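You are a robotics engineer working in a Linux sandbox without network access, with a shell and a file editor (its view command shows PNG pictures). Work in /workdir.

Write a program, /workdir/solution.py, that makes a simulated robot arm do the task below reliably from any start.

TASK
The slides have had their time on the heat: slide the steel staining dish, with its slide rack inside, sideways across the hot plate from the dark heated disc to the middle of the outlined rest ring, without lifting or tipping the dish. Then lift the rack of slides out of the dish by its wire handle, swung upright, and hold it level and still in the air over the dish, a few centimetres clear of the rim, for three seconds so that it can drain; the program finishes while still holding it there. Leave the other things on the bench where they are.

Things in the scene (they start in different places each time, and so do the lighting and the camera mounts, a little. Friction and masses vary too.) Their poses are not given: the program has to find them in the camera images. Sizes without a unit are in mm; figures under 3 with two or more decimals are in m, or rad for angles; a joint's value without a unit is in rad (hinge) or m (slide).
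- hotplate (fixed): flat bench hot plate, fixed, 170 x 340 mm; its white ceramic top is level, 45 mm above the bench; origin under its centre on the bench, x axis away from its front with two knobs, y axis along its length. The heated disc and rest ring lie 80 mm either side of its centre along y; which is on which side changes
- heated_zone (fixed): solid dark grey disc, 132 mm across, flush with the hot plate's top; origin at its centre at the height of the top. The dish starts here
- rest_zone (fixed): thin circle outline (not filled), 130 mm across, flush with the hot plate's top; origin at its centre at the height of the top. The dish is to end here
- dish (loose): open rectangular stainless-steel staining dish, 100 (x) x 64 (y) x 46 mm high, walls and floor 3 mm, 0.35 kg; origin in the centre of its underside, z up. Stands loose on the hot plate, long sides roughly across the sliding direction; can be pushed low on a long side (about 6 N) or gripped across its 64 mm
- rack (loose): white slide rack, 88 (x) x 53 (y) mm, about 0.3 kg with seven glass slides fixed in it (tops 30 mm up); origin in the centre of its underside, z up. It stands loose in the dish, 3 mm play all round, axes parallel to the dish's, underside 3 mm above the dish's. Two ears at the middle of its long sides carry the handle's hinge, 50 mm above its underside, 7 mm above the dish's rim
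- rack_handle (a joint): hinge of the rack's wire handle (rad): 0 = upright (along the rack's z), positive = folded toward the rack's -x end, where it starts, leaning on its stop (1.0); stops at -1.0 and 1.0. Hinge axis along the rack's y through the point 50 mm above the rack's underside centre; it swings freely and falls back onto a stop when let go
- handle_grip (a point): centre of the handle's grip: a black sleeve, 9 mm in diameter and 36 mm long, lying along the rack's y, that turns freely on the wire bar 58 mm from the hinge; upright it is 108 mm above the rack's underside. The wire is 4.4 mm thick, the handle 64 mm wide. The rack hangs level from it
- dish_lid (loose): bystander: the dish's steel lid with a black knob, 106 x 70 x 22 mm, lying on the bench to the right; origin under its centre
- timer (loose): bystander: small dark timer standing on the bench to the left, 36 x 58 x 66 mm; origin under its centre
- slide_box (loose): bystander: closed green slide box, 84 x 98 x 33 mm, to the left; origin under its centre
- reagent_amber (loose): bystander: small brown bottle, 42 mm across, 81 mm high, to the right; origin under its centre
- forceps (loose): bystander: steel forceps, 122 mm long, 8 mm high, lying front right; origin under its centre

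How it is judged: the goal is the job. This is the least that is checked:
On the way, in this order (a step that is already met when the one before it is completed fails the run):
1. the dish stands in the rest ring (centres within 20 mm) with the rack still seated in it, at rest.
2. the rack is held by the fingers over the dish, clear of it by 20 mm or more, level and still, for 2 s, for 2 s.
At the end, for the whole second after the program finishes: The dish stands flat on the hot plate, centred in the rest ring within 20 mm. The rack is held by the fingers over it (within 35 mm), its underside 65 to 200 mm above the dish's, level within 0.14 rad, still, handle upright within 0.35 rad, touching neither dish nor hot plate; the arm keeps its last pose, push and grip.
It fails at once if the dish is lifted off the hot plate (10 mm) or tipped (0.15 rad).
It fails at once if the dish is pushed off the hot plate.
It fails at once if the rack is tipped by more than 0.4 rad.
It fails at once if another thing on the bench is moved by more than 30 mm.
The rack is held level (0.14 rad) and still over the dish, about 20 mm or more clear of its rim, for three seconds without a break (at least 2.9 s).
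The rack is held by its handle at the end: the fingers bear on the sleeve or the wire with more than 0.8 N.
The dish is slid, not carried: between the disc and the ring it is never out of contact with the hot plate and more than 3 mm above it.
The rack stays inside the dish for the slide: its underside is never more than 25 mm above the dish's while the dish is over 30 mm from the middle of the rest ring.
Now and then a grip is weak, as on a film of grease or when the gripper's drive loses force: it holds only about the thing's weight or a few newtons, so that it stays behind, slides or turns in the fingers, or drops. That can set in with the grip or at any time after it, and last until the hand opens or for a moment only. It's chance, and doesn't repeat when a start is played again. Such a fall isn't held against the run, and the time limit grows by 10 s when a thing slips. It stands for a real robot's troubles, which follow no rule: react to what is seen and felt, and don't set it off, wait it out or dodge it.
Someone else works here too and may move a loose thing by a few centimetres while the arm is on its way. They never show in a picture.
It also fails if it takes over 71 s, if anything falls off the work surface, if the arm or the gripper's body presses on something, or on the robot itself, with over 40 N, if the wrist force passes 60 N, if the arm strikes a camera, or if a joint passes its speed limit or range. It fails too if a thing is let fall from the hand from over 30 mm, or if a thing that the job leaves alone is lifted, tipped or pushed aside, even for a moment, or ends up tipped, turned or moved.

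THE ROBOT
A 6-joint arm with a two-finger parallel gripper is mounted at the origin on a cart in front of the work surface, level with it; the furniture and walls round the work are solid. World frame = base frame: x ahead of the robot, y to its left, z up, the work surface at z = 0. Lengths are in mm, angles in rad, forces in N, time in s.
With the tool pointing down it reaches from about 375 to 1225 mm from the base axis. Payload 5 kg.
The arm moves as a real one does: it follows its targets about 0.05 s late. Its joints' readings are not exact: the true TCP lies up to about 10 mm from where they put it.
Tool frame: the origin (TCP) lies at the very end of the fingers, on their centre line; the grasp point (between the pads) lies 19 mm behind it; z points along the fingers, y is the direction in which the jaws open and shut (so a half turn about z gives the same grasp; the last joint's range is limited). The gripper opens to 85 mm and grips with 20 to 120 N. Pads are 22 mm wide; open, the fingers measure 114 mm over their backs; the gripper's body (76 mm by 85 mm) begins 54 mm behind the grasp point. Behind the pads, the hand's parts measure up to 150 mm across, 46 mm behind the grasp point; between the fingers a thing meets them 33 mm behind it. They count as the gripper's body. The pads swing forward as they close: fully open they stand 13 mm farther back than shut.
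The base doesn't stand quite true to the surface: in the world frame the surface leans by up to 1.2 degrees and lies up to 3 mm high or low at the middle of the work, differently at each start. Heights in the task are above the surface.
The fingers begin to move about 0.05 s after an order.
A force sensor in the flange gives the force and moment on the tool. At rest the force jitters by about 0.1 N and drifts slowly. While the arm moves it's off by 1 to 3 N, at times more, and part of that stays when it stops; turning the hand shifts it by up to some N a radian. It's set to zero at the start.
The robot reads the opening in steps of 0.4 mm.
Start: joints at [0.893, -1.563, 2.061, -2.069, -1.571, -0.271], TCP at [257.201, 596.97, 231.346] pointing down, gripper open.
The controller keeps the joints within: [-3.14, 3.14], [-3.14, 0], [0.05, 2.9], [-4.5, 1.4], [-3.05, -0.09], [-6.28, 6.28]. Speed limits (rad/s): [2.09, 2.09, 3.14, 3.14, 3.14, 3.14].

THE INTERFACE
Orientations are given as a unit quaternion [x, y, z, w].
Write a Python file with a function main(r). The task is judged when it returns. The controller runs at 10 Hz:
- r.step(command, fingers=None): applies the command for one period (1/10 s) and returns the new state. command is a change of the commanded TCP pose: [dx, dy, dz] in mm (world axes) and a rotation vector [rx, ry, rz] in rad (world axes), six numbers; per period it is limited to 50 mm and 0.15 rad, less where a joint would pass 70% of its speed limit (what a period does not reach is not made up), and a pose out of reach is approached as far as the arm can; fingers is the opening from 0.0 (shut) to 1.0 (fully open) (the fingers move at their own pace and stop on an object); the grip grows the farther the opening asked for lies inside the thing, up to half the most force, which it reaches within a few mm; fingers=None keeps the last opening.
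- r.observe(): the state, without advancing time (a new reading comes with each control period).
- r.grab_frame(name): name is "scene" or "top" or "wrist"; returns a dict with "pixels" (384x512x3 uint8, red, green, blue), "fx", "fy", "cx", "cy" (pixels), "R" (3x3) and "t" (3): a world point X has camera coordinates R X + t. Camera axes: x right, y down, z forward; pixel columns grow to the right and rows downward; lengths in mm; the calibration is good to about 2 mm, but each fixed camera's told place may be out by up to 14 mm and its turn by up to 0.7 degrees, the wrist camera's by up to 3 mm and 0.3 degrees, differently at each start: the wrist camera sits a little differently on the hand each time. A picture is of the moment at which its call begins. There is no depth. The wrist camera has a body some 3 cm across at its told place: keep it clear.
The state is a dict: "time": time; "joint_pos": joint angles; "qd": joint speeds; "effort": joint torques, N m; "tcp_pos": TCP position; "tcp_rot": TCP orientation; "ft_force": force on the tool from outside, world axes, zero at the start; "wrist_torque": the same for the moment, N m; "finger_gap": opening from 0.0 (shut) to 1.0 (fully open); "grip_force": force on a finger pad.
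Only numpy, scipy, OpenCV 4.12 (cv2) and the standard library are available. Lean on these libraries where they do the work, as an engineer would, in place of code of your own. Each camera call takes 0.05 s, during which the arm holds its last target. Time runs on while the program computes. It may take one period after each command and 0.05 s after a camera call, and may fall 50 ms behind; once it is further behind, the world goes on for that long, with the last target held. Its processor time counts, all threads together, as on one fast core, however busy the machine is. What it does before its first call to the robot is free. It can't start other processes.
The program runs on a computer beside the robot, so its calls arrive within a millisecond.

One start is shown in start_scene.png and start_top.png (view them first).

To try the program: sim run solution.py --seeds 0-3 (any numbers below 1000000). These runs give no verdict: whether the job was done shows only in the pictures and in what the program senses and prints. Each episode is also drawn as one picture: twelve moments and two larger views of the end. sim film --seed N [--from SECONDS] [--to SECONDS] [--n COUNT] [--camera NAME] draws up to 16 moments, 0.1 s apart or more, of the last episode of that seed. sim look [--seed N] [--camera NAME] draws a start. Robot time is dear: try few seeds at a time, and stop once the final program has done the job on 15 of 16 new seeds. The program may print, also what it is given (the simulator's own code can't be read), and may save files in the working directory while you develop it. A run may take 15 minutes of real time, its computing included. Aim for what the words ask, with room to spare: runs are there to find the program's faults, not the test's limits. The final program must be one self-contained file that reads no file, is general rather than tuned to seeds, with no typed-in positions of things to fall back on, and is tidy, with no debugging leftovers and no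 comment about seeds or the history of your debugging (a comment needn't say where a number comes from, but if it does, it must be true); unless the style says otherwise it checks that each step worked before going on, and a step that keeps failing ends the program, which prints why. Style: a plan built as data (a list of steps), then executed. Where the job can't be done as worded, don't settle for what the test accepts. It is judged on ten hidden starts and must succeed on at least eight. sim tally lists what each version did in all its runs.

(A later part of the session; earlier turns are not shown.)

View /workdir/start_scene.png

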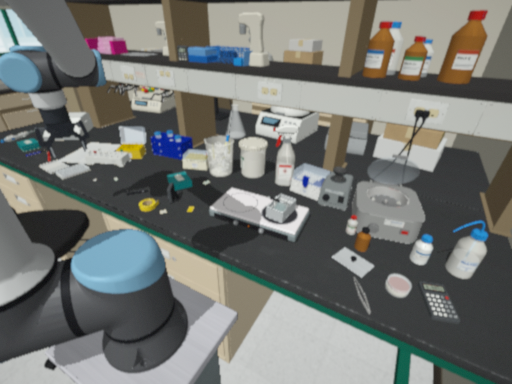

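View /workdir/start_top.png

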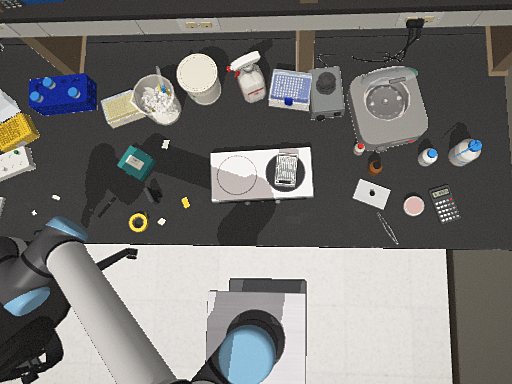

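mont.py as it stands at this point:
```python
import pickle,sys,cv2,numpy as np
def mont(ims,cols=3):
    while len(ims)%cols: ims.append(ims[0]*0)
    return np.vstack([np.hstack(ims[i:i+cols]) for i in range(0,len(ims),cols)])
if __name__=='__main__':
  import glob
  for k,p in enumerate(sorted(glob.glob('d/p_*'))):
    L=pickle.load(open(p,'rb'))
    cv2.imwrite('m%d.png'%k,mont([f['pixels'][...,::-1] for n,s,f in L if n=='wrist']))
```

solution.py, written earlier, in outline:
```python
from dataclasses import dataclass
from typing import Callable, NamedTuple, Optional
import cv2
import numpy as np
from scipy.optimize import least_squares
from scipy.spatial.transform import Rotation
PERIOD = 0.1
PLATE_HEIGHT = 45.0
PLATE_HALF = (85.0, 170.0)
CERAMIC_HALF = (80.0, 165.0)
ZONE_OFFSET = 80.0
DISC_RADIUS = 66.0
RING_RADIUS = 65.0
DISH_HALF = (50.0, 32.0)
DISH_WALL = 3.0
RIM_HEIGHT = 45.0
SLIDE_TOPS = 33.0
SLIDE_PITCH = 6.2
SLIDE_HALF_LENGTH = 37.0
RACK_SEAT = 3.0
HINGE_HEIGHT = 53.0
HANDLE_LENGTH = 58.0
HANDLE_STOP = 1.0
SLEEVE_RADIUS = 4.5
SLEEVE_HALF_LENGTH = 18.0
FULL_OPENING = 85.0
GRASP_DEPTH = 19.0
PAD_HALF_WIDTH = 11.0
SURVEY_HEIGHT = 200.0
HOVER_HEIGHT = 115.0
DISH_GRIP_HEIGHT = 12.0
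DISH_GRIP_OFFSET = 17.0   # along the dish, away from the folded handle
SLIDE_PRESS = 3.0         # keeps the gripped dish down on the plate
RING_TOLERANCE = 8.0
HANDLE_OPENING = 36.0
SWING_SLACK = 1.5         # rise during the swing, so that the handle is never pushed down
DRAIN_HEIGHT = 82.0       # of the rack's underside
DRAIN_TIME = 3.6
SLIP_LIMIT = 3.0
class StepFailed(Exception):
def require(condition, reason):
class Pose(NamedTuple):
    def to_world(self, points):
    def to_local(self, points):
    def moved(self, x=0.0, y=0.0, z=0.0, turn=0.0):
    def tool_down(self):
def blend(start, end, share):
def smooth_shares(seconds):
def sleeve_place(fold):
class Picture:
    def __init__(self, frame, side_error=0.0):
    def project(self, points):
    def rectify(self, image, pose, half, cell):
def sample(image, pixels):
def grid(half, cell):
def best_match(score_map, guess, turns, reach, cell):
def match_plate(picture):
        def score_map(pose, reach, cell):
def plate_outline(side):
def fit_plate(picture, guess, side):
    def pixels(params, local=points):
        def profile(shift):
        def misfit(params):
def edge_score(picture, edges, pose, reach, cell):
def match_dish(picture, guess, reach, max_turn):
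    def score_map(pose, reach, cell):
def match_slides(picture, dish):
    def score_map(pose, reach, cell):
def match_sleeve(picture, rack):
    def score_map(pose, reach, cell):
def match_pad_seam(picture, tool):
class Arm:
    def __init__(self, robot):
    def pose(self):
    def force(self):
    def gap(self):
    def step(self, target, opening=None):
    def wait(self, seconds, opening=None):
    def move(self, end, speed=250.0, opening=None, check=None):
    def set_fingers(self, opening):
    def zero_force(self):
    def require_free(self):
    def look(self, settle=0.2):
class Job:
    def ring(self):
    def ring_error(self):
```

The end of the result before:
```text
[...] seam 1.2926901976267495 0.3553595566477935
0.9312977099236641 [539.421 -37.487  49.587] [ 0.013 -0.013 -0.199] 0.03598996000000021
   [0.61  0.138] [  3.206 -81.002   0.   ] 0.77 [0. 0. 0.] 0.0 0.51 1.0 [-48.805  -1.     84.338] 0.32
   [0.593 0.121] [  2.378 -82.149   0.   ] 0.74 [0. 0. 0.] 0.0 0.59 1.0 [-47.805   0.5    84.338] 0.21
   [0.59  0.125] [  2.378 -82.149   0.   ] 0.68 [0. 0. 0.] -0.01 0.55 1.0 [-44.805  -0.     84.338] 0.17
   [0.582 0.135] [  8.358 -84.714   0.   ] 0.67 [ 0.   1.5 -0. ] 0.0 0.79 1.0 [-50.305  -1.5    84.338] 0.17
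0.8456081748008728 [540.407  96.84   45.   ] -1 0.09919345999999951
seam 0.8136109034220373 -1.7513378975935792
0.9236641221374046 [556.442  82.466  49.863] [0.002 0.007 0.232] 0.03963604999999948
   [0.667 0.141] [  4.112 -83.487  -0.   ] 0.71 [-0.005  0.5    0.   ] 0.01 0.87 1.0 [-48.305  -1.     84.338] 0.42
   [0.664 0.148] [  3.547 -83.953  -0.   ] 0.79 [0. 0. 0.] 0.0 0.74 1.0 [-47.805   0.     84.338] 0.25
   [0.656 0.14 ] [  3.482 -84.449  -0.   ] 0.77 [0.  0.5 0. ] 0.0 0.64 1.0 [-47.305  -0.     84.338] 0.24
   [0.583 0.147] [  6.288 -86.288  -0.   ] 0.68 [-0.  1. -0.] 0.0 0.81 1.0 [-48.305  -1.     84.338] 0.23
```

```bash
cd /workdir; cat solution.py wrap.txt > dev.py; sim run dev.py --seeds 0,4
```

```text
seed 0: ran (28.77 s, 0.53 s of it while the program computed)
  peaks (forces smoothed over 0.04 s; joint_speed as a share of its limit): {'wrist_N': 12.56, 'joint_speed': 0.43}
  printed:
      0.0 s  find plate
    plate 0.8234465718269348 [544.605 -18.229  45.   ] -1
      0.0 s  calibrate camera
    seam 1.1988859812418622 1.0339176879988417
      2.8 s  survey plate
    fit 0.8816793893129771 [541.729 -15.686  54.093] [ 0.014 -0.01   0.071]
    dish 0.5810434222221375 [ -9.157 -75.061  -0.   ] 0.1200000000000007
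      3.9 s  hover over dish
    dish 0.5877240300178528 [-10.527 -76.233  -0.   ] 0.12000000000000124
    sleeve 0.47395944595336914 1.0
      5.1 s  grip dish
    dish 0.6109312176704407 [ -9.97 -76.67  -0.  ] 0.12000000000000127
      8.4 s  slide dish
    rise -0.5338956153793198
     12.9 s  release dish
     14.2 s  check dish in ring
    dish 0.5651655197143555 [ 1.5 76.5  0. ] 5.690299577018609e-16
     16.3 s  find handle
    handle 0.7508874535560608 0.833063542842865 1.0 [ 1.  -4.5  0. ] [-47.805   5.     84.338] 0.0
     16.3 s  grip handle
     18.8 s  swing handle
     20.6 s  lift rack
     23.6 s  drain rack
     27.4 s  done: the rack is held over the dish
    d/r_221467961.pkl
seed 4: ran (28.56 s, 0.46 s of it while the program computed)
  peaks (forces smoothed over 0.04 s; joint_speed as a share of its limit): {'wrist_N': 9.3, 'joint_speed': 0.42}
  printed:
      0.0 s  find plate
    plate 0.8329606652259827 [561.943   3.497  45.   ] -1
      0.0 s  calibrate camera
    seam 1.0457016785939541 0.772875366919089
      2.8 s  survey plate
    fit 0.9083969465648855 [583.594   3.429  50.527] [-0.004  0.001 -0.2  ]
    dish 0.5965386629104614 [  5.214 -71.572  -0.   ] 0.18000000000000066
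      3.9 s  hover over dish
    dish 0.698344886302948 [  4.012 -73.32   -0.   ] 0.17000000000000126
    sleeve 0.43440940976142883 1.0
      5.1 s  grip dish
    dish 0.6821602582931519 [  5.575 -73.559   0.   ] 0.1700000000000013
      8.3 s  slide dish
    rise 0.1385403162360224
     12.8 s  release dish
     14.1 s  check dish in ring
    dish 0.602929949760437 [ 1.5 81.  -0. ] 5.273584777957911e-16
     16.1 s  find handle
    handle 0.6970003247261047 0.8130976557731628 1.0 [-2.  -0.5 -0. ] [-50.805  -0.5    84.338] 0.0
     16.1 s  grip handle
     18.8 s  swing handle
     20.6 s  lift rack
     23.6 s  drain rack
     27.2 s  done: the rack is held over the dish
    d/r_221477930.pkl
seed 0 drawn, picture: /workdir/pics/film_7_0.png
seed 4 drawn, picture: /workdir/pics/film_7_4.png
2 run
```

```bash
cd /workdir; cat > show.py <<'E'
import pickle,sys,cv2,numpy as np
from mont import mont
np.set_printoptions(precision=1,suppress=True,linewidth=150)
S,F=pickle.load(open(sys.argv[1],'rb'));a,b=float(sys.argv[2]),float(sys.argv[3]);k=int(sys.argv[4]) if len(sys.argv)>4 else 1
for s in S[::k]:
    if a<=s['time']<=b: print('%.2f'%s['time'],s['tcp_pos'],s['ft_force'],s['wrist_torque']*100,'%.1f %.1f'%(s['finger_gap']*85,s['grip_force']))
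G=[(s,f) for n,s,f in F if n=='wrist' and a<=s['time']<=b]
if len(G)>12: G=G[:6]+[G[i] for i in np.linspace(6,len(G)-1,6).astype(int)]
ims=[cv2.putText((255*(f['pixels'][...,::-1]/255)**.7).astype('uint8').copy(),'%.2f'%s['time'],(5,20),0,.6,(0,0,255),2) for s,f in G]
if ims: cv2.imwrite('z.png',mont(ims,3))
E
python3 show.py d/r_221467961.pkl 5 28
```

View /workdir/z.png

View /workdir/pics/film_7_4.png

```text
5.08 [536.8 -92.9 167.9] [ 4.4 -3.3 -0.2] [-18.1 -15.   -4.4] 85.0 0.0
5.33 [536.8 -92.9 167.9] [ 4.2 -3.5  0. ] [-19.3 -15.1  -6. ] 85.0 0.0
5.43 [536.8 -92.9 168. ] [ 4.2 -3.1 -0.4] [-17.2 -14.5  -3.3] 85.0 0.0
5.53 [536.8 -92.9 168. ] [ 4.2 -3.4 -0.5] [-17.2 -12.3  -4.5] 85.0 0.0
5.63 [537.5 -92.8 166.3] [ 3.5 -3.2  0.2] [-17.  -12.5  -4.3] 85.0 0.0
5.73 [539.7 -92.5 160. ] [ 5.4 -4.3  2. ] [-19.  -14.4  -5.2] 85.0 0.0
5.83 [543.1 -91.9 149. ] [ 4.9 -4.1 -0.1] [-17.4 -14.8  -4.5] 85.0 0.0
5.93 [547.  -91.2 136.3] [ 5.5 -3.2  0.8] [-20.2 -14.3  -5.9] 85.0 0.0
6.03 [550.3 -90.5 125.5] [ 4.6 -3.3  0.1] [-16.1 -14.7  -5.2] 85.0 0.0
6.13 [552.1 -90.2 119.4] [ 3.9 -3.7 -0.5] [-18.1 -14.6  -4.3] 85.0 0.0
6.23 [552.6 -90.1 117.9] [ 4.6 -3.7  0. ] [-20.  -16.6  -4.9] 85.0 0.0
6.33 [552.7 -90.2 118.1] [ 4.8 -3.6 -0.1] [-17.8 -14.8  -6.2] 85.0 0.0
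6.56 [552.8 -90.2 117.7] [ 4.3 -4.1 -0.3] [-17.4 -14.9  -6.7] 85.0 0.0
6.66 [552.8 -90.2 115.9] [ 5.1 -3.1  0.3] [-16.8 -14.2  -5.6] 85.0 0.0
6.76 [552.9 -90.2 112.4] [ 4.  -3.5  0.4] [-16.5 -12.6  -5.1] 85.0 0.0
6.86 [553.  -90.1 107.5] [ 4.4 -3.5  0.6] [-16.2 -13.6  -5.2] 85.0 0.0
6.96 [553.1 -90.1 101.5] [ 3.8 -3.9  0.5] [-18.7 -13.5  -6. ] 85.0 0.0
7.06 [553.2 -90.   94.8] [ 4.1 -3.7  0.5] [-18.9 -13.4  -3.9] 85.0 0.0
7.16 [553.4 -90.   87.9] [ 4.8 -2.6  1.7] [-17.5 -13.6  -5.2] 85.0 0.0
7.26 [553.5 -89.9  81.3] [ 4.4 -3.1 -0.5] [-17.9 -14.2  -5.5] 85.0 0.0
7.36 [553.6 -89.9  75.4] [ 4.7 -3.8  0.3] [-18.1 -14.2  -4.5] 85.0 0.0
7.46 [553.6 -89.8  70.5] [ 4.5 -3.3 -0. ] [-21.  -14.8  -5. ] 85.0 0.0
7.56 [553.7 -89.8  67.1] [ 5.1 -3.1  0.1] [-15.5 -14.1  -5.5] 85.0 0.0
7.66 [553.7 -89.8  65.4] [ 4.9 -3.  -0.1] [-17.7 -16.4  -5.5] 85.0 0.0
7.76 [553.8 -89.8  65.1] [ 5.  -2.9 -0.2] [-16.  -16.4  -4.4] 85.0 0.0
7.86 [553.8 -89.8  65.1] [ 4.9 -3.2 -0. ] [-17.4 -14.9  -5.7] 85.0 0.0
7.96 [553.8 -89.8  65.1] [ 5.  -3.1 -0. ] [-18.  -16.6  -4.8] 85.0 0.0
8.06 [553.8 -89.8  65.1] [ 5.2 -3.1 -0.3] [-16.8 -16.   -5.4] 79.4 0.0
8.16 [553.8 -89.8  65.1] [ 5.1 -3.1 -0.1] [-15.7 -15.5  -6.7] 66.1 0.0
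8.26 [554.2 -90.   65.5] [ 5.5 -2.6  5.7] [  2.8 -17.5  -7.7] 62.7 69.7
8.36 [554.2 -90.   65.5] [ 5.1 -2.9  6. ] [  2.9 -19.8  -5.3] 62.7 69.7
8.46 [554.2 -90.   65.5] [ 6.5 -2.7  3.6] [-29.2 -61.3  -6.4] 62.7 69.8
8.56 [554.2 -90.   65.5] [ 6.8 -2.9  3.1] [-32.  -66.9  -6.2] 62.7 69.8
8.66 [554.1 -90.   65.5] [ 6.2 -3.7  1.4] [-48.2 -62.5  -4. ] 63.1 53.0
8.76 [554.1 -89.9  65.4] [ 5.9 -5.2  1.7] [-98.7 -44.2  -0. ] 63.1 51.7
8.86 [554.1 -89.5  65.4] [ 4.7 -5.9  2. ] [-107.4  -25.    -2. ] 63.1 51.7
8.96 [554.1 -88.5  65.4] [ 4.6 -6.4  2.6] [-108.6  -24.3   -2.8] 63.1 51.8
9.06 [554.1 -87.1  65.5] [ 3.8 -6.5  2.3] [-109.3  -22.3   -1.2] 63.1 51.8
9.16 [554.1 -85.2  65.5] [ 4.7 -6.1  2.5] [-107.3  -22.4   -3.3] 63.1 51.8
9.26 [554.  -82.8  65.5] [ 4.3 -6.4  2.8] [-106.1  -21.7   -1.6] 63.1 51.8
9.36 [554.  -80.   65.5] [ 5.1 -5.5  2.1] [-102.7  -24.4   -2.3] 63.1 51.8
9.46 [554.  -76.8  65.6] [ 4.4 -6.6  2.4] [-102.4  -23.9   -2.3] 63.1 51.8
9.56 [554.  -73.2  65.6] [ 4.9 -6.3  2. ] [-102.9  -22.2   -2.5] 63.1 51.8
9.66 [553.9 -69.3  65.6] [ 4.7 -7.4  2.5] [-101.8  -21.3   -3. ] 63.1 51.8
9.76 [553.9 -64.9  65.7] [ 4.9 -6.7  2.1] [-97.4 -21.7  -2. ] 63.1 51.7
9.86 [553.9 -60.3  65.7] [ 4.  -6.3  2.1] [-94.8 -21.6  -2.7] 63.1 51.7
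9.96 [553.9 -55.4  65.8] [ 4.  -6.8  1.8] [-95.5 -19.2  -2.1] 63.1 51.7
10.06 [553.8 -50.2  65.8] [ 5.  -4.9  2.1] [-89.7 -21.5  -1.2] 63.1 51.7
10.16 [553.8 -44.7  65.9] [ 4.6 -5.3  1.4] [-89.8 -20.2  -2.4] 63.1 51.7
10.26 [553.7 -39.1  65.9] [ 3.7 -6.3  1.2] [-89.7 -20.9  -0.4] 63.1 51.7
10.36 [553.7 -33.3  66. ] [ 4.5 -7.3  2.2] [-92.  -18.6  -0.6] 63.1 51.7
10.46 [553.7 -27.4  66.1] [ 4.9 -5.9  1.1] [-85.5 -21.4  -1.6] 63.1 51.7
10.56 [553.6 -21.4  66.1] [ 4.7 -6.3  2.1] [-85.4 -19.1  -2.9] 63.1 51.7
10.66 [553.6 -15.3  66.2] [ 5.8 -7.5  2.2] [-85.3 -22.2  -2.7] 63.1 51.7
10.76 [553.5  -9.2  66.3] [ 3.8 -7.   2.3] [-83.4 -18.9  -1. ] 63.1 51.7
10.86 [553.5  -3.1  66.3] [ 4.1 -6.6  1.7] [-83.  -16.5  -1.4] 63.1 51.7
10.96 [553.5   2.9  66.4] [ 5.5 -6.3  0.7] [-81.9 -18.4  -3.9] 63.1 51.7
11.06 [553.4   8.8  66.5] [ 5.2 -6.6  1.8] [-82.2 -19.1  -2.4] 63.1 51.7
11.16 [553.4  14.6  66.5] [ 3.7 -6.   0.9] [-82.3 -17.8  -1.1] 63.1 51.7
11.26 [553.4  20.2  66.6] [ 3.8 -7.4  1.9] [-82.4 -15.3  -1.8] 63.1 51.7
11.36 [553.3  25.6  66.6] [ 4.  -6.8  1.7] [-84.1 -16.4  -2.8] 63.1 51.7
11.46 [553.3  30.8  66.7] [ 5.4 -7.1  1.2] [-83.1 -17.   -2.5] 63.1 51.7
11.56 [553.3  35.7  66.7] [ 4.4 -6.7  2.1] [-79.9 -20.4  -2.8] 63.1 51.7
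11.66 [553.2  40.3  66.8] [ 4.9 -7.1  2.3] [-81.8 -19.2  -1.9] 63.1 51.7
11.76 [553.2  44.6  66.8] [ 4.8 -7.2  2.2] [-80.8 -18.4  -2.5] 63.1 51.7
11.86 [553.2  48.5  66.9] [ 4.5 -6.9  2. ] [-80.9 -18.1  -2. ] 63.1 51.8
11.96 [553.2  52.   66.9] [ 5.9 -6.8  1.4] [-78.7 -18.6  -3.5] 63.1 51.8
12.06 [553.2  55.2  66.9] [ 4.9 -6.4  1.4] [-81.3 -18.7  -2.3] 63.1 51.8
12.16 [553.2  57.9  67. ] [ 4.8 -6.5  2. ] [-84.5 -16.8  -2.1] 63.1 51.8
12.26 [553.2  60.2  67. ] [ 4.5 -6.   2.3] [-81.9 -15.6  -1.5] 63.1 51.8
12.36 [553.1  62.1  67. ] [ 4.7 -6.3  2.3] [-84.  -14.5  -1.2] 63.1 51.8
12.46 [553.1  63.5  67. ] [ 4.  -6.5  2.6] [-85.7 -14.9  -1.3] 63.1 51.8
12.56 [553.1  64.4  67. ] [ 4.8 -6.4  2.5] [-82.5 -17.5  -1.8] 63.1 51.9
12.66 [553.1  64.9  67. ] [ 5.2 -6.5  3.1] [-83.8 -17.2  -2. ] 63.1 51.9
12.76 [553.1  65.   67.1] [ 5.  -6.8  2.7] [-82.8 -17.5  -2. ] 63.1 51.9
12.86 [553.1  65.   67. ] [ 4.8 -6.4  2.5] [-78.3 -14.3  -1.6] 63.1 51.9
12.96 [553.   65.1  66.9] [ 5.2 -4.5  0.2] [-20.8 -16.5  -6.7] 68.7 0.0
13.06 [552.9  65.1  66.8] [ 5.2 -4.5 -0.2] [-19.2 -15.4  -6. ] 82.0 0.0
13.16 [552.9  65.1  66.8] [ 5.1 -4.6  0. ] [-20.9 -14.9  -5.6] 85.0 0.0
13.26 [552.9  65.2  66.8] [ 5.4 -4.5 -0.1] [-21.7 -15.7  -5.2] 85.0 0.0
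13.36 [552.7  65.1  68.4] [ 4.9 -4.3 -0.3] [-20.7 -15.4  -6. ] 85.0 0.0
13.46 [552.6  65.   74.5] [ 4.2 -3.6  0.1] [-19.9 -12.3  -5.1] 85.0 0.0
13.56 [552.5  64.9  86.1] [ 4.4 -4.4 -1.1] [-21.1 -17.5  -6.3] 85.0 0.0
13.66 [552.5  64.6 101.7] [ 4.6 -4.6 -0.7] [-19.9 -16.6  -5.7] 85.0 0.0
13.76 [552.4  64.4 119.3] [ 4.9 -4.4 -0.6] [-20.7 -17.3  -4.7] 85.0 0.0
13.86 [552.3  64.1 136.8] [ 3.8 -4.1 -0.1] [-19.5 -16.4  -6.9] 85.0 0.0
13.96 [552.3  63.9 152.2] [ 2.6 -4.5  1.3] [-19.1 -15.   -5.8] 85.0 0.0
14.06 [552.2  63.7 163.5] [ 4.5 -3.   0.2] [-18.2 -14.6  -5.4] 85.0 0.0
14.16 [552.2  63.6 169.4] [ 4.8 -3.8 -0. ] [-19.7 -15.3  -4.9] 85.0 0.0
14.26 [551.9  63.6 170.7] [ 4.5 -4.4 -0.4] [-18.9 -15.   -5.6] 85.0 0.0
14.36 [551.2  63.3 170.5] [ 4.7 -4.3 -0.6] [-20.  -16.2  -4.5] 85.0 0.0
14.46 [550.1  62.8 170.6] [ 4.8 -4.3 -0.6] [-19.1 -15.8  -6. ] 85.0 0.0
14.56 [548.5  62.1 170.7] [ 4.6 -3.8 -0.5] [-17.3 -14.7  -4.4] 85.0 0.0
14.66 [546.4  61.2 170.9] [ 3.9 -2.9 -0.6] [-14.6 -15.5  -5.3] 85.0 0.0
14.76 [544.   60.1 171.2] [ 4.1 -2.4 -0.1] [-15.2 -13.9  -3.5] 85.0 0.0
14.86 [541.2  58.9 171.5] [ 2.8 -2.4 -0.9] [-12.6 -11.4  -3.9] 85.0 0.0
14.96 [538.1  57.5 171.8] [ 2.5 -1.2  0.6] [ -8.4 -10.   -2.1] 85.0 0.0
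15.06 [534.9  56.1 172.2] [ 2.  -0.5  0.7] [-8.3 -7.2 -1.3] 85.0 0.0
15.16 [531.6  54.6 172.6] [ 0.7  0.1 -0.6] [-8.3 -5.1 -0.1] 85.0 0.0
15.26 [528.3  53.1 172.9] [ 0.7 -0.2 -0.7] [-5.7 -1.6  0.6] 85.0 0.0
15.36 [525.1  51.7 173.3] [ 0.7 -0.6 -0.9] [-5.1  0.  -0.4] 85.0 0.0
15.46 [522.1  50.4 173.6] [-0.1  1.4  0.7] [-4.   2.9  1.6] 85.0 0.0
15.56 [519.3  49.1 173.9] [-0.9 -1.  -0. ] [-5.1  3.3  1.7] 85.0 0.0
15.66 [516.9  48.  174.1] [ 0.1 -0.1 -1.1] [-3.2  3.5  0.8] 85.0 0.0
15.76 [514.9  47.1 174.4] [-0.9  0.6 -0.4] [-3.5  8.7 -0.2] 85.0 0.0
15.86 [513.3  46.4 174.5] [-2.8  0.6 -0.4] [-2.7 12.6 -0.1] 85.0 0.0
15.96 [512.3  46.  174.6] [-2.8  0.8 -0.3] [-3.4 11.4 -0.3] 85.0 0.0
16.06 [511.7  45.7 174.7] [-2.5  0.1 -0.1] [-4.7 12.4 -1.5] 85.0 0.0
16.16 [511.6  45.7 174.7] [-3.1  0.7 -0.2] [-3.  12.7 -0.2] 85.0 0.0
16.26 [511.6  45.7 174.7] [-3.   0.6 -0.1] [-4.4 10.7  1.7] 85.0 0.0
16.55 [510.1  46.1 173.3] [-3.1  0.7  0.2] [-4.1  8.2 -0.2] 79.4 0.0
16.65 [504.4  47.5 168.2] [-2.9  0.   0.4] [-5.1  7.1  0.1] 66.1 0.0
16.75 [496.3  49.6 161. ] [-3.5  0.4  0.2] [-5.6 11.6  1. ] 51.2 0.0
16.85 [490.7  51.1 156. ] [-3.1  0.1  0.4] [-4.1 14.9  0.4] 36.8 0.0
16.95 [489.2  51.5 154.7] [-2.7 -0.7  0.1] [-6.1 13.1  1.6] 36.0 0.0
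17.05 [489.4  51.4 154.9] [-2.6 -0.7  0.4] [-7.  10.   1.8] 36.0 0.0
17.15 [489.5  51.4 154.9] [-3.1 -0.7  0.3] [-7.4 10.5  1.4] 36.0 0.0
17.30 [489.5  51.4 154.3] [-3.2 -0.5  0.3] [-7.  10.1  1.5] 36.0 0.0
17.40 [489.6  51.5 151.7] [-3.6 -0.6  0.2] [-7.7 12.2  1.4] 36.0 0.0
17.50 [489.7  51.5 146.8] [-3.5 -0.5 -0.1] [-8.3 11.2  3.5] 36.0 0.0
17.60 [489.7  51.6 140.5] [-3.7  0.3 -1.4] [-5.  12.2  1.1] 36.0 0.0
17.70 [489.7  51.7 133.8] [-4.2  0.4  0.2] [-3.7 12.6 -0.2] 36.0 0.0
17.80 [489.7  51.8 127.6] [-3.2  0.5  0.9] [-3.6 13.1  0.7] 36.0 0.0
17.90 [489.7  51.9 122.9] [-3.   0.8 -0.4] [-4.2 10.8  0.1] 36.0 0.0
18.00 [489.7  51.9 120.4] [-3.1  0.4  0.6] [-4.7 11.7  1. ] 36.0 0.0
18.15 [489.8  51.9 119.9] [-2.5  0.   0.6] [-3.6  9.4  0.8] 30.1 0.0
18.25 [489.8  51.9 119.9] [-2.9 -0.   0.7] [-6.4 10.7  1.6] 15.6 0.0
18.35 [489.8  51.9 119.9] [-2.8 -0.   0.3] [-3.5  8.9  0.8] 14.1 0.0
18.45 [489.8  51.9 119.9] [-3.  -0.1  0.5] [-5.5 11.   0.5] 14.1 0.0
18.55 [489.8  51.9 119.9] [-4.2 -0.8 -0.4] [-18.4  32.5   1.5] 8.2 13.7
18.65 [489.8  51.9 120. ] [-2.5  0.5  0.6] [ 3.   4.8 -0. ] 6.7 58.4
18.75 [489.8  51.9 120. ] [-2.5  0.3  0.7] [1.7 5.7 0.8] 6.7 58.4
18.90 [490.   51.9 120.2] [-1.9 -0.2 -0.6] [ -7.5 -10.6  -0.2] 6.7 58.4
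19.00 [490.5  52.  121.1] [-2.8 -1.5 -0.6] [-20.4  -0.1  -0.3] 6.7 58.4
19.10 [491.7  52.3 123. ] [-2.6 -0.9 -0.6] [-25.3   1.8  -3.4] 6.7 58.5
19.20 [493.6  52.6 125.6] [-3.5 -0.6 -0.5] [-23.6   3.   -2.5] 6.7 58.5
19.30 [496.1  53.1 128.8] [-4.1 -0.6 -1.3] [-23.    2.5  -3.2] 6.7 58.5
19.40 [499.4  53.6 132.2] [-3.4 -1.3 -2.3] [-23.    1.3  -2.1] 6.7 58.4
19.50 [503.3  54.3 135.7] [-2.9 -0.2 -1.3] [-18.3   0.6  -2. ] 6.7 58.4
19.60 [507.7  55.  139. ] [-2.3  0.3 -1.9] [-13.1  -1.5  -1.2] 6.7 58.4
19.70 [512.5  55.7 141.9] [-2.8 -1.  -2.5] [-23.9  -3.   -0.4] 6.7 58.4
19.80 [517.5  56.4 144.2] [-3.2 -0.3 -2.6] [-32.1  -2.9  -0.5] 6.7 58.4
19.90 [522.2  57.2 146. ] [-3.9 -1.3 -2.9] [-41.2  -3.1  -0.2] 6.7 58.4
20.00 [526.6  57.8 147.1] [-2.9 -0.3 -3.7] [-31.3   3.9  -0.5] 6.7 58.4
20.10 [530.4  58.4 147.8] [-3.2 -1.1 -3.8] [-38.4   6.7  -0.1] 6.7 58.4
20.20 [533.4  58.9 148.2] [-3.4 -1.  -3.4] [-36.9  10.   -0. ] 6.7 58.4
20.30 [535.4  59.2 148.3] [-3.6 -0.9 -3.5] [-38.8  14.1   0.6] 6.7 58.4
20.40 [536.5  59.3 148.4] [-3.8 -1.3 -3.6] [-40.3  13.8   1.9] 6.7 58.4
20.50 [536.7  59.4 148.4] [-3.1 -1.3 -3.7] [-40.9  14.5   2. ] 6.7 58.4
20.60 [536.7  59.4 148.4] [-3.1 -1.4 -3.7] [-38.3  11.8   0.8] 6.7 58.4
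20.75 [536.6  59.4 148.6] [-3.3 -1.2 -3.8] [-37.4  10.8   1.7] 6.7 58.4
20.90 [536.6  59.4 149.6] [-3.4 -1.  -4.4] [-36.5  11.5   0.3] 6.7 58.4
21.05 [536.6  59.3 151.5] [-3.8 -0.9 -4.1] [-35.4  11.5   0.5] 6.7 58.4
21.20 [536.5  59.3 154.2] [-3.4 -0.7 -3.4] [-33.3  11.1  -0.6] 6.7 58.4
21.35 [536.5  59.3 157.8] [-3.4 -0.8 -3.6] [-33.7  12.2   0. ] 6.7 58.4
21.50 [536.4  59.2 162.1] [-3.2 -0.2 -4.8] [-29.7   8.7  -0.5] 6.7 58.4
21.65 [536.4  59.2 167. ] [-3.3  0.7 -4.6] [-22.9   9.6  -0.3] 6.7 58.4
21.80 [536.3  59.1 172.4] [-3.   0.2 -4.1] [-20.6  10.5  -0.7] 6.7 58.4
21.95 [536.2  59.  178.2] [-3.4  0.2 -4.2] [-18.4  12.2  -0.2] 6.7 58.4
22.10 [536.2  58.9 184.2] [-3.5 -0.6 -3.5] [-18.2  12.4   0.2] 6.7 58.4
22.25 [536.1  58.8 190.3] [-4.3 -0.3 -4.3] [-14.9  12.2  -0.6] 6.7 58.4
22.40 [536.1  58.8 196.2] [-3.7  0.8 -4.2] [-7.7 12.3  1.4] 6.7 58.4
22.55 [536.   58.7 202. ] [-3.5 -0.3 -5.1] [-8.4 10.2  1.3] 6.7 58.4
22.70 [536.   58.6 207.4] [-3.3  0.3 -4.3] [-8.2 11.6  1.7] 6.7 58.4
22.85 [536.   58.5 212.3] [-2.9  0.7 -4.4] [-5.  12.8  1.3] 6.7 58.4
23.00 [535.9  58.5 216.6] [-3.9 -0.4 -3.6] [-9.4 12.3  1. ] 6.7 58.4
23.15 [535.9  58.4 220.1] [-3.3  0.2 -4.3] [-9.5 10.9  1.2] 6.7 58.4
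23.30 [535.9  58.4 222.9] [-3.5  0.5 -3.7] [-6.6 11.8  0.2] 6.7 58.4
23.45 [535.9  58.3 224.7] [-3.8  0.3 -3.9] [-7.4 11.4  1.7] 6.7 58.4
23.60 [535.9  58.3 225.6] [-3.1  0.3 -3.8] [-8.3 11.   0.7] 6.7 58.4
23.75 [535.9  58.3 225.8] [-3.9  0.1 -3.8] [-10.2  11.8   0.9] 6.7 58.4
23.90 [535.9  58.3 225.8] [-3.4  0.1 -3.7] [-10.1  11.2   1.1] 6.7 58.4
24.05 [535.9  58.3 225.8] [-3.3 -0.1 -4. ] [-9.6 12.6  0.5] 6.7 58.4
24.20 [535.9  58.3 225.8] [-3.3 -0.1 -3.7] [-9.8 12.2  0.8] 6.7 58.4
24.35 [535.9  58.3 225.8] [-3.2  0.  -4. ] [-9.8 12.4  0.3] 6.7 58.4
24.50 [535.9  58.3 225.8] [-3.4 -0.3 -3.9] [-9.6 11.   0.8] 6.7 58.4
24.65 [535.9  58.3 225.8] [-3.7 -0.1 -3.6] [-8.7 13.4  1.2] 6.7 58.4
24.80 [535.9  58.3 225.8] [-3.3  0.4 -3.7] [-9.1 11.8  1.2] 6.7 58.4
24.95 [535.9  58.3 225.8] [-3.2 -0.3 -3.9] [-8.9  9.6  1.5] 6.7 58.4
25.10 [535.9  58.3 225.8] [-3.6 -0.4 -3.7] [-9.2 12.2  1.4] 6.7 58.4
25.25 [535.9  58.3 225.8] [-3.3 -0.3 -3.9] [-9.  11.3  1.8] 6.7 58.4
25.40 [535.9  58.3 225.8] [-3.4 -0.4 -3.8] [-7.2 10.6  2.7] 6.7 58.4
25.55 [535.9  58.3 225.8] [-3.6 -0.5 -3.7] [-9.4 12.2  1.1] 6.7 58.4
25.70 [535.9  58.3 225.8] [-3.5 -0.2 -3.5] [-9.1 11.8  1.3] 6.7 58.4
25.85 [535.9  58.3 225.8] [-3.5 -0.2 -3.7] [-11.   13.7   0.2] 6.7 58.4
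26.00 [535.9  58.3 225.8] [-3.3 -0.  -3.8] [-8.9 12.1  2. ] 6.7 58.4
26.15 [535.9  58.3 225.8] [-3.6 -0.3 -3.7] [-7.7 10.7  0.9] 6.7 58.4
26.30 [535.9  58.3 225.8] [-3.3 -0.1 -4. ] [-7.9 13.2  2.2] 6.7 58.4
26.45 [535.9  58.3 225.8] [-3.5 -0.1 -3.8] [-10.   11.7   1.5] 6.7 58.4
26.60 [535.9  58.3 225.8] [-3.6 -0.3 -3.8] [-9.7 11.2  1.3] 6.7 58.4
26.75 [535.9  58.3 225.8] [-3.4 -0.1 -3.7] [-9.2 11.1  1.1] 6.7 58.4
26.90 [535.9  58.3 225.8] [-3.6 -0.5 -3.6] [-9.6 12.  -0.2] 6.7 58.4
27.05 [535.9  58.3 225.8] [-3.7 -0.2 -3.7] [-9.8 11.8  1.4] 6.7 58.4
27.20 [535.9  58.3 225.8] [-3.6 -0.4 -3.7] [-10.1  11.7   0.2] 6.7 58.4
27.35 [535.9  58.3 225.8] [-3.3 -0.5 -3.9] [-10.2  12.6   1.3] 6.7 58.4
```

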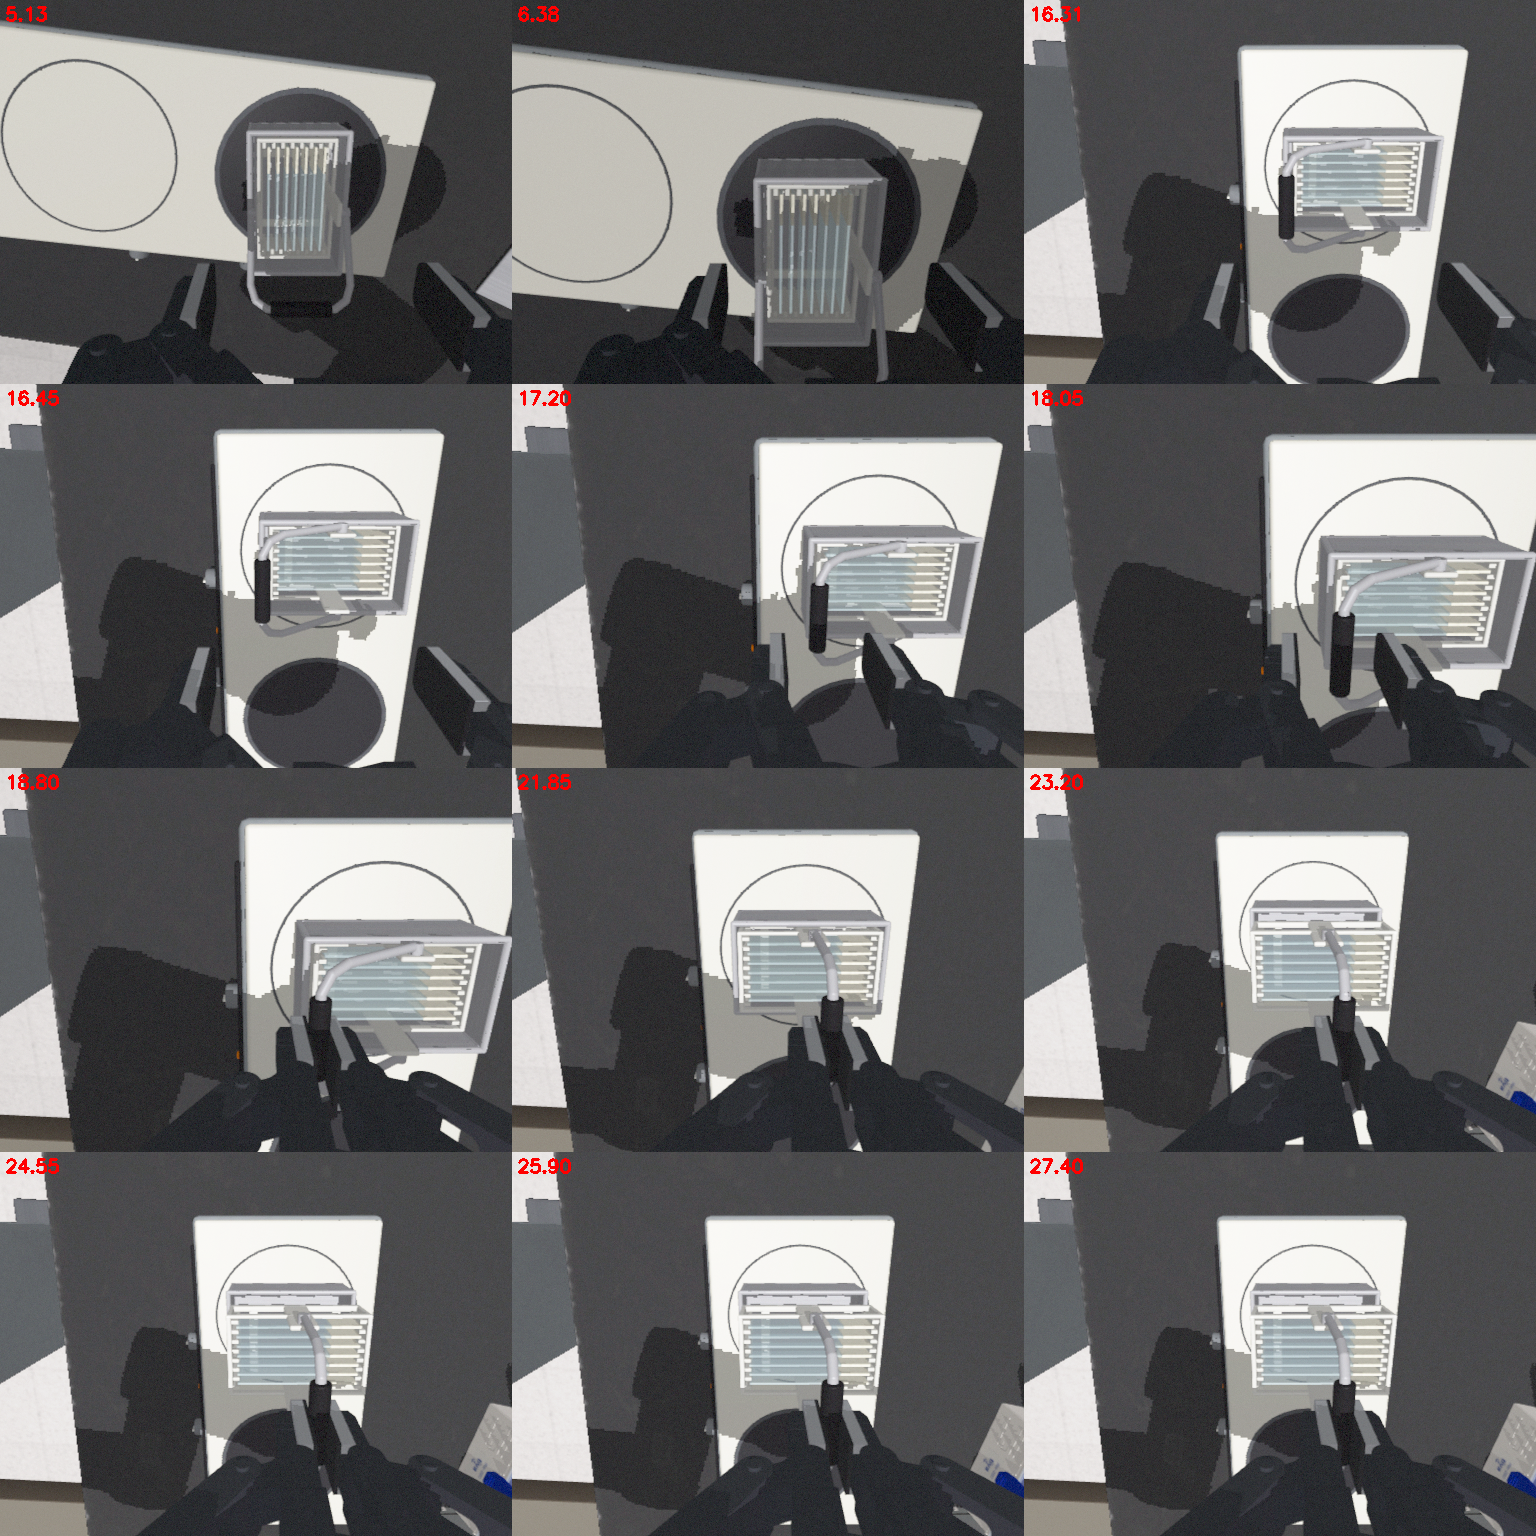

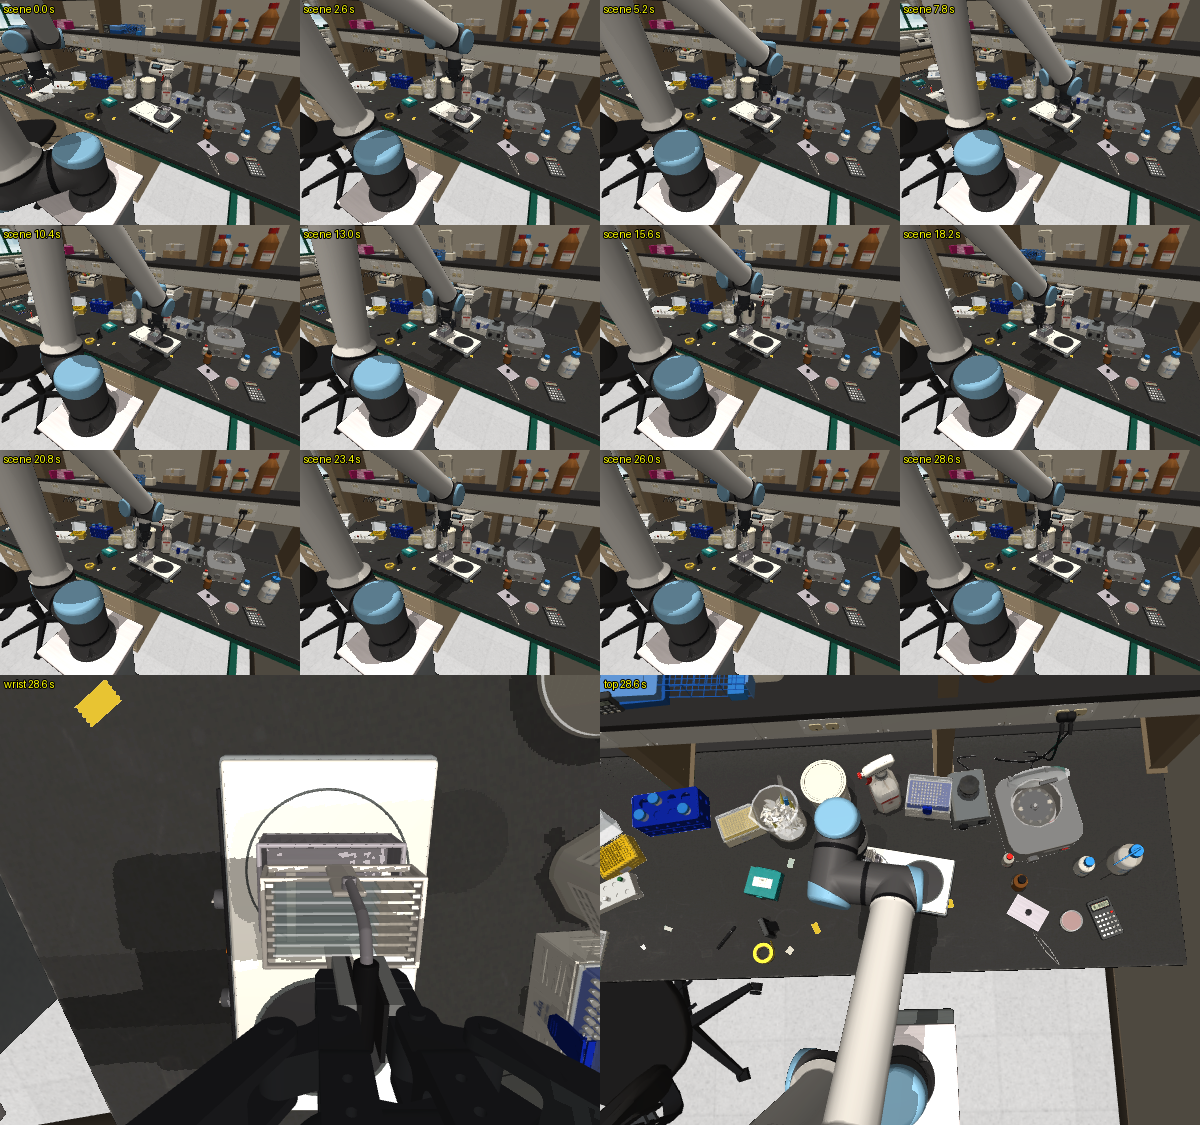

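```bash
cd /workdir; cat > t2.py <<'E'
from solution import *
import glob,pickle,time,sys
np.set_printoptions(precision=2,suppress=True,linewidth=150)
class RackWatch:
    HALF=np.array([44.,20.]);SWAY=np.array([6.,0.]);CELL=.5;SAGS=np.arange(-8,27.)
    def __init__(s,pic,tool): s.t=s.patch(pic,tool,0,s.HALF)
    def patch(s,pic,tool,sag,half):
        plane=tool.moved(z=HANDLE_LENGTH+HINGE_HEIGHT-SLIDE_TOPS-GRASP_DEPTH+sag,turn=np.pi/2)
        p=pic.rectify(pic.log,plane,half,s.CELL)
        return np.tanh((p-cv2.blur(p,(9,9)))/.05)
    def measure(s,pic,tool):
        sc=np.vstack([cv2.matchTemplate(s.patch(pic,tool,g,s.HALF+s.SWAY),s.t,cv2.TM_CCOEFF_NORMED) for g in s.SAGS])
        _,v,_,(j,i)=cv2.minMaxLoc(sc)
        return v,s.SAGS[i],j*s.CELL-s.SWAY[0],sc[abs(s.SAGS-s.SAGS[i])>7].max()
for p in sorted(glob.glob('d/r_*')):
    S,F=pickle.load(open(p,'rb'));w=None
    for n,s,f in F:
        if s['time']<20.4 or s['time']>25: continue
        pic=Picture(f);tool=Pose(s['tcp_pos'],Rotation.from_quat(s['tcp_rot']))
        w=w or RackWatch(pic,tool);t=time.process_time()
        print(np.array([s['time'],*w.measure(pic,tool),time.process_time()-t]))
    for n,s,f in F[2:4]:
        pic=Picture(f)
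E
python3 t2.py
```

```text
[20.65  0.98  0.    0.    0.34  0.04]
[20.8   0.96  0.    0.    0.33  0.04]
[20.95  0.91  1.    0.    0.34  0.04]
[21.1   0.92  1.    0.5   0.34  0.04]
[21.25  0.89  1.    0.5   0.34  0.04]
[21.4   0.89  2.    0.5   0.34  0.04]
[21.55  0.89  2.    0.5   0.33  0.04]
[21.7   0.86  3.    1.    0.32  0.04]
[21.85  0.86  3.    1.    0.33  0.04]
[22.    0.82  3.    1.    0.31  0.04]
[22.15  0.82  4.    1.    0.32  0.04]
[22.3   0.81  4.    1.    0.31  0.04]
[22.45  0.73  4.    1.5   0.3   0.04]
[22.6   0.72  4.    2.    0.32  0.04]
[22.75  0.72  4.    1.5   0.31  0.04]
[22.9   0.74  4.    1.5   0.32  0.04]
[23.05  0.69  4.    1.5   0.3   0.04]
[23.2   0.71  3.    1.5   0.31  0.04]
[23.35  0.71  3.    1.5   0.31  0.04]
[23.5   0.68  3.    1.5   0.3   0.04]
[23.65  0.7   2.    1.5   0.29  0.04]
[23.8   0.69  2.    1.5   0.29  0.04]
[23.95  0.69  2.    1.5   0.29  0.04]
[24.1   0.69  2.    1.5   0.29  0.04]
[24.25  0.7   2.    1.5   0.29  0.04]
[24.4   0.7   2.    1.5   0.29  0.04]
[24.55  0.7   2.    1.5   0.29  0.04]
[24.7   0.7   2.    1.5   0.29  0.04]
[24.85  0.7   2.    1.5   0.29  0.04]
[25.    0.7   2.    1.5   0.29  0.04]
[20.66  0.98  0.    0.    0.39  0.04]
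[20.81  0.96  0.    0.    0.39  0.04]
[20.96  0.93  1.    0.    0.39  0.04]
[21.11  0.96  1.   -0.5   0.39  0.04]
[21.26  0.95  1.   -0.5   0.39  0.04]
[21.41  0.94  2.   -0.5   0.4   0.04]
[21.56  0.98  2.   -0.5   0.41  0.04]
[21.71  0.98  2.   -0.5   0.41  0.04]
[21.86  0.97  2.   -0.5   0.41  0.04]
[22.01  0.95  2.   -0.5   0.4   0.04]
[22.16  0.93  2.   -0.5   0.41  0.04]
[22.31  0.91  2.   -0.5   0.41  0.04]
[22.46  0.92  2.   -0.5   0.41  0.04]
[22.61  0.93  2.   -0.5   0.41  0.04]
[22.76  0.95  2.   -0.5   0.41  0.04]
[22.91  0.94  2.   -0.5   0.4   0.04]
[23.06  0.91  2.   -0.5   0.39  0.04]
[23.21  0.92  1.   -0.5   0.39  0.04]
[23.36  0.94  1.   -0.5   0.4   0.04]
[23.51  0.9   1.   -0.5   0.39  0.04]
[23.66  0.92  0.   -0.5   0.39  0.04]
[23.81  0.93  0.   -0.5   0.4   0.04]
[23.96  0.93  0.   -0.5   0.39  0.04]
[24.11  0.93  0.   -0.5   0.39  0.04]
[24.26  0.93  0.   -0.5   0.4   0.04]
[24.41  0.93  0.   -0.5   0.4   0.04]
[24.56  0.93  0.   -0.5   0.4   0.04]
[24.71  0.93  0.   -0.5   0.4   0.04]
[24.86  0.93  0.   -0.5   0.4   0.04]
```

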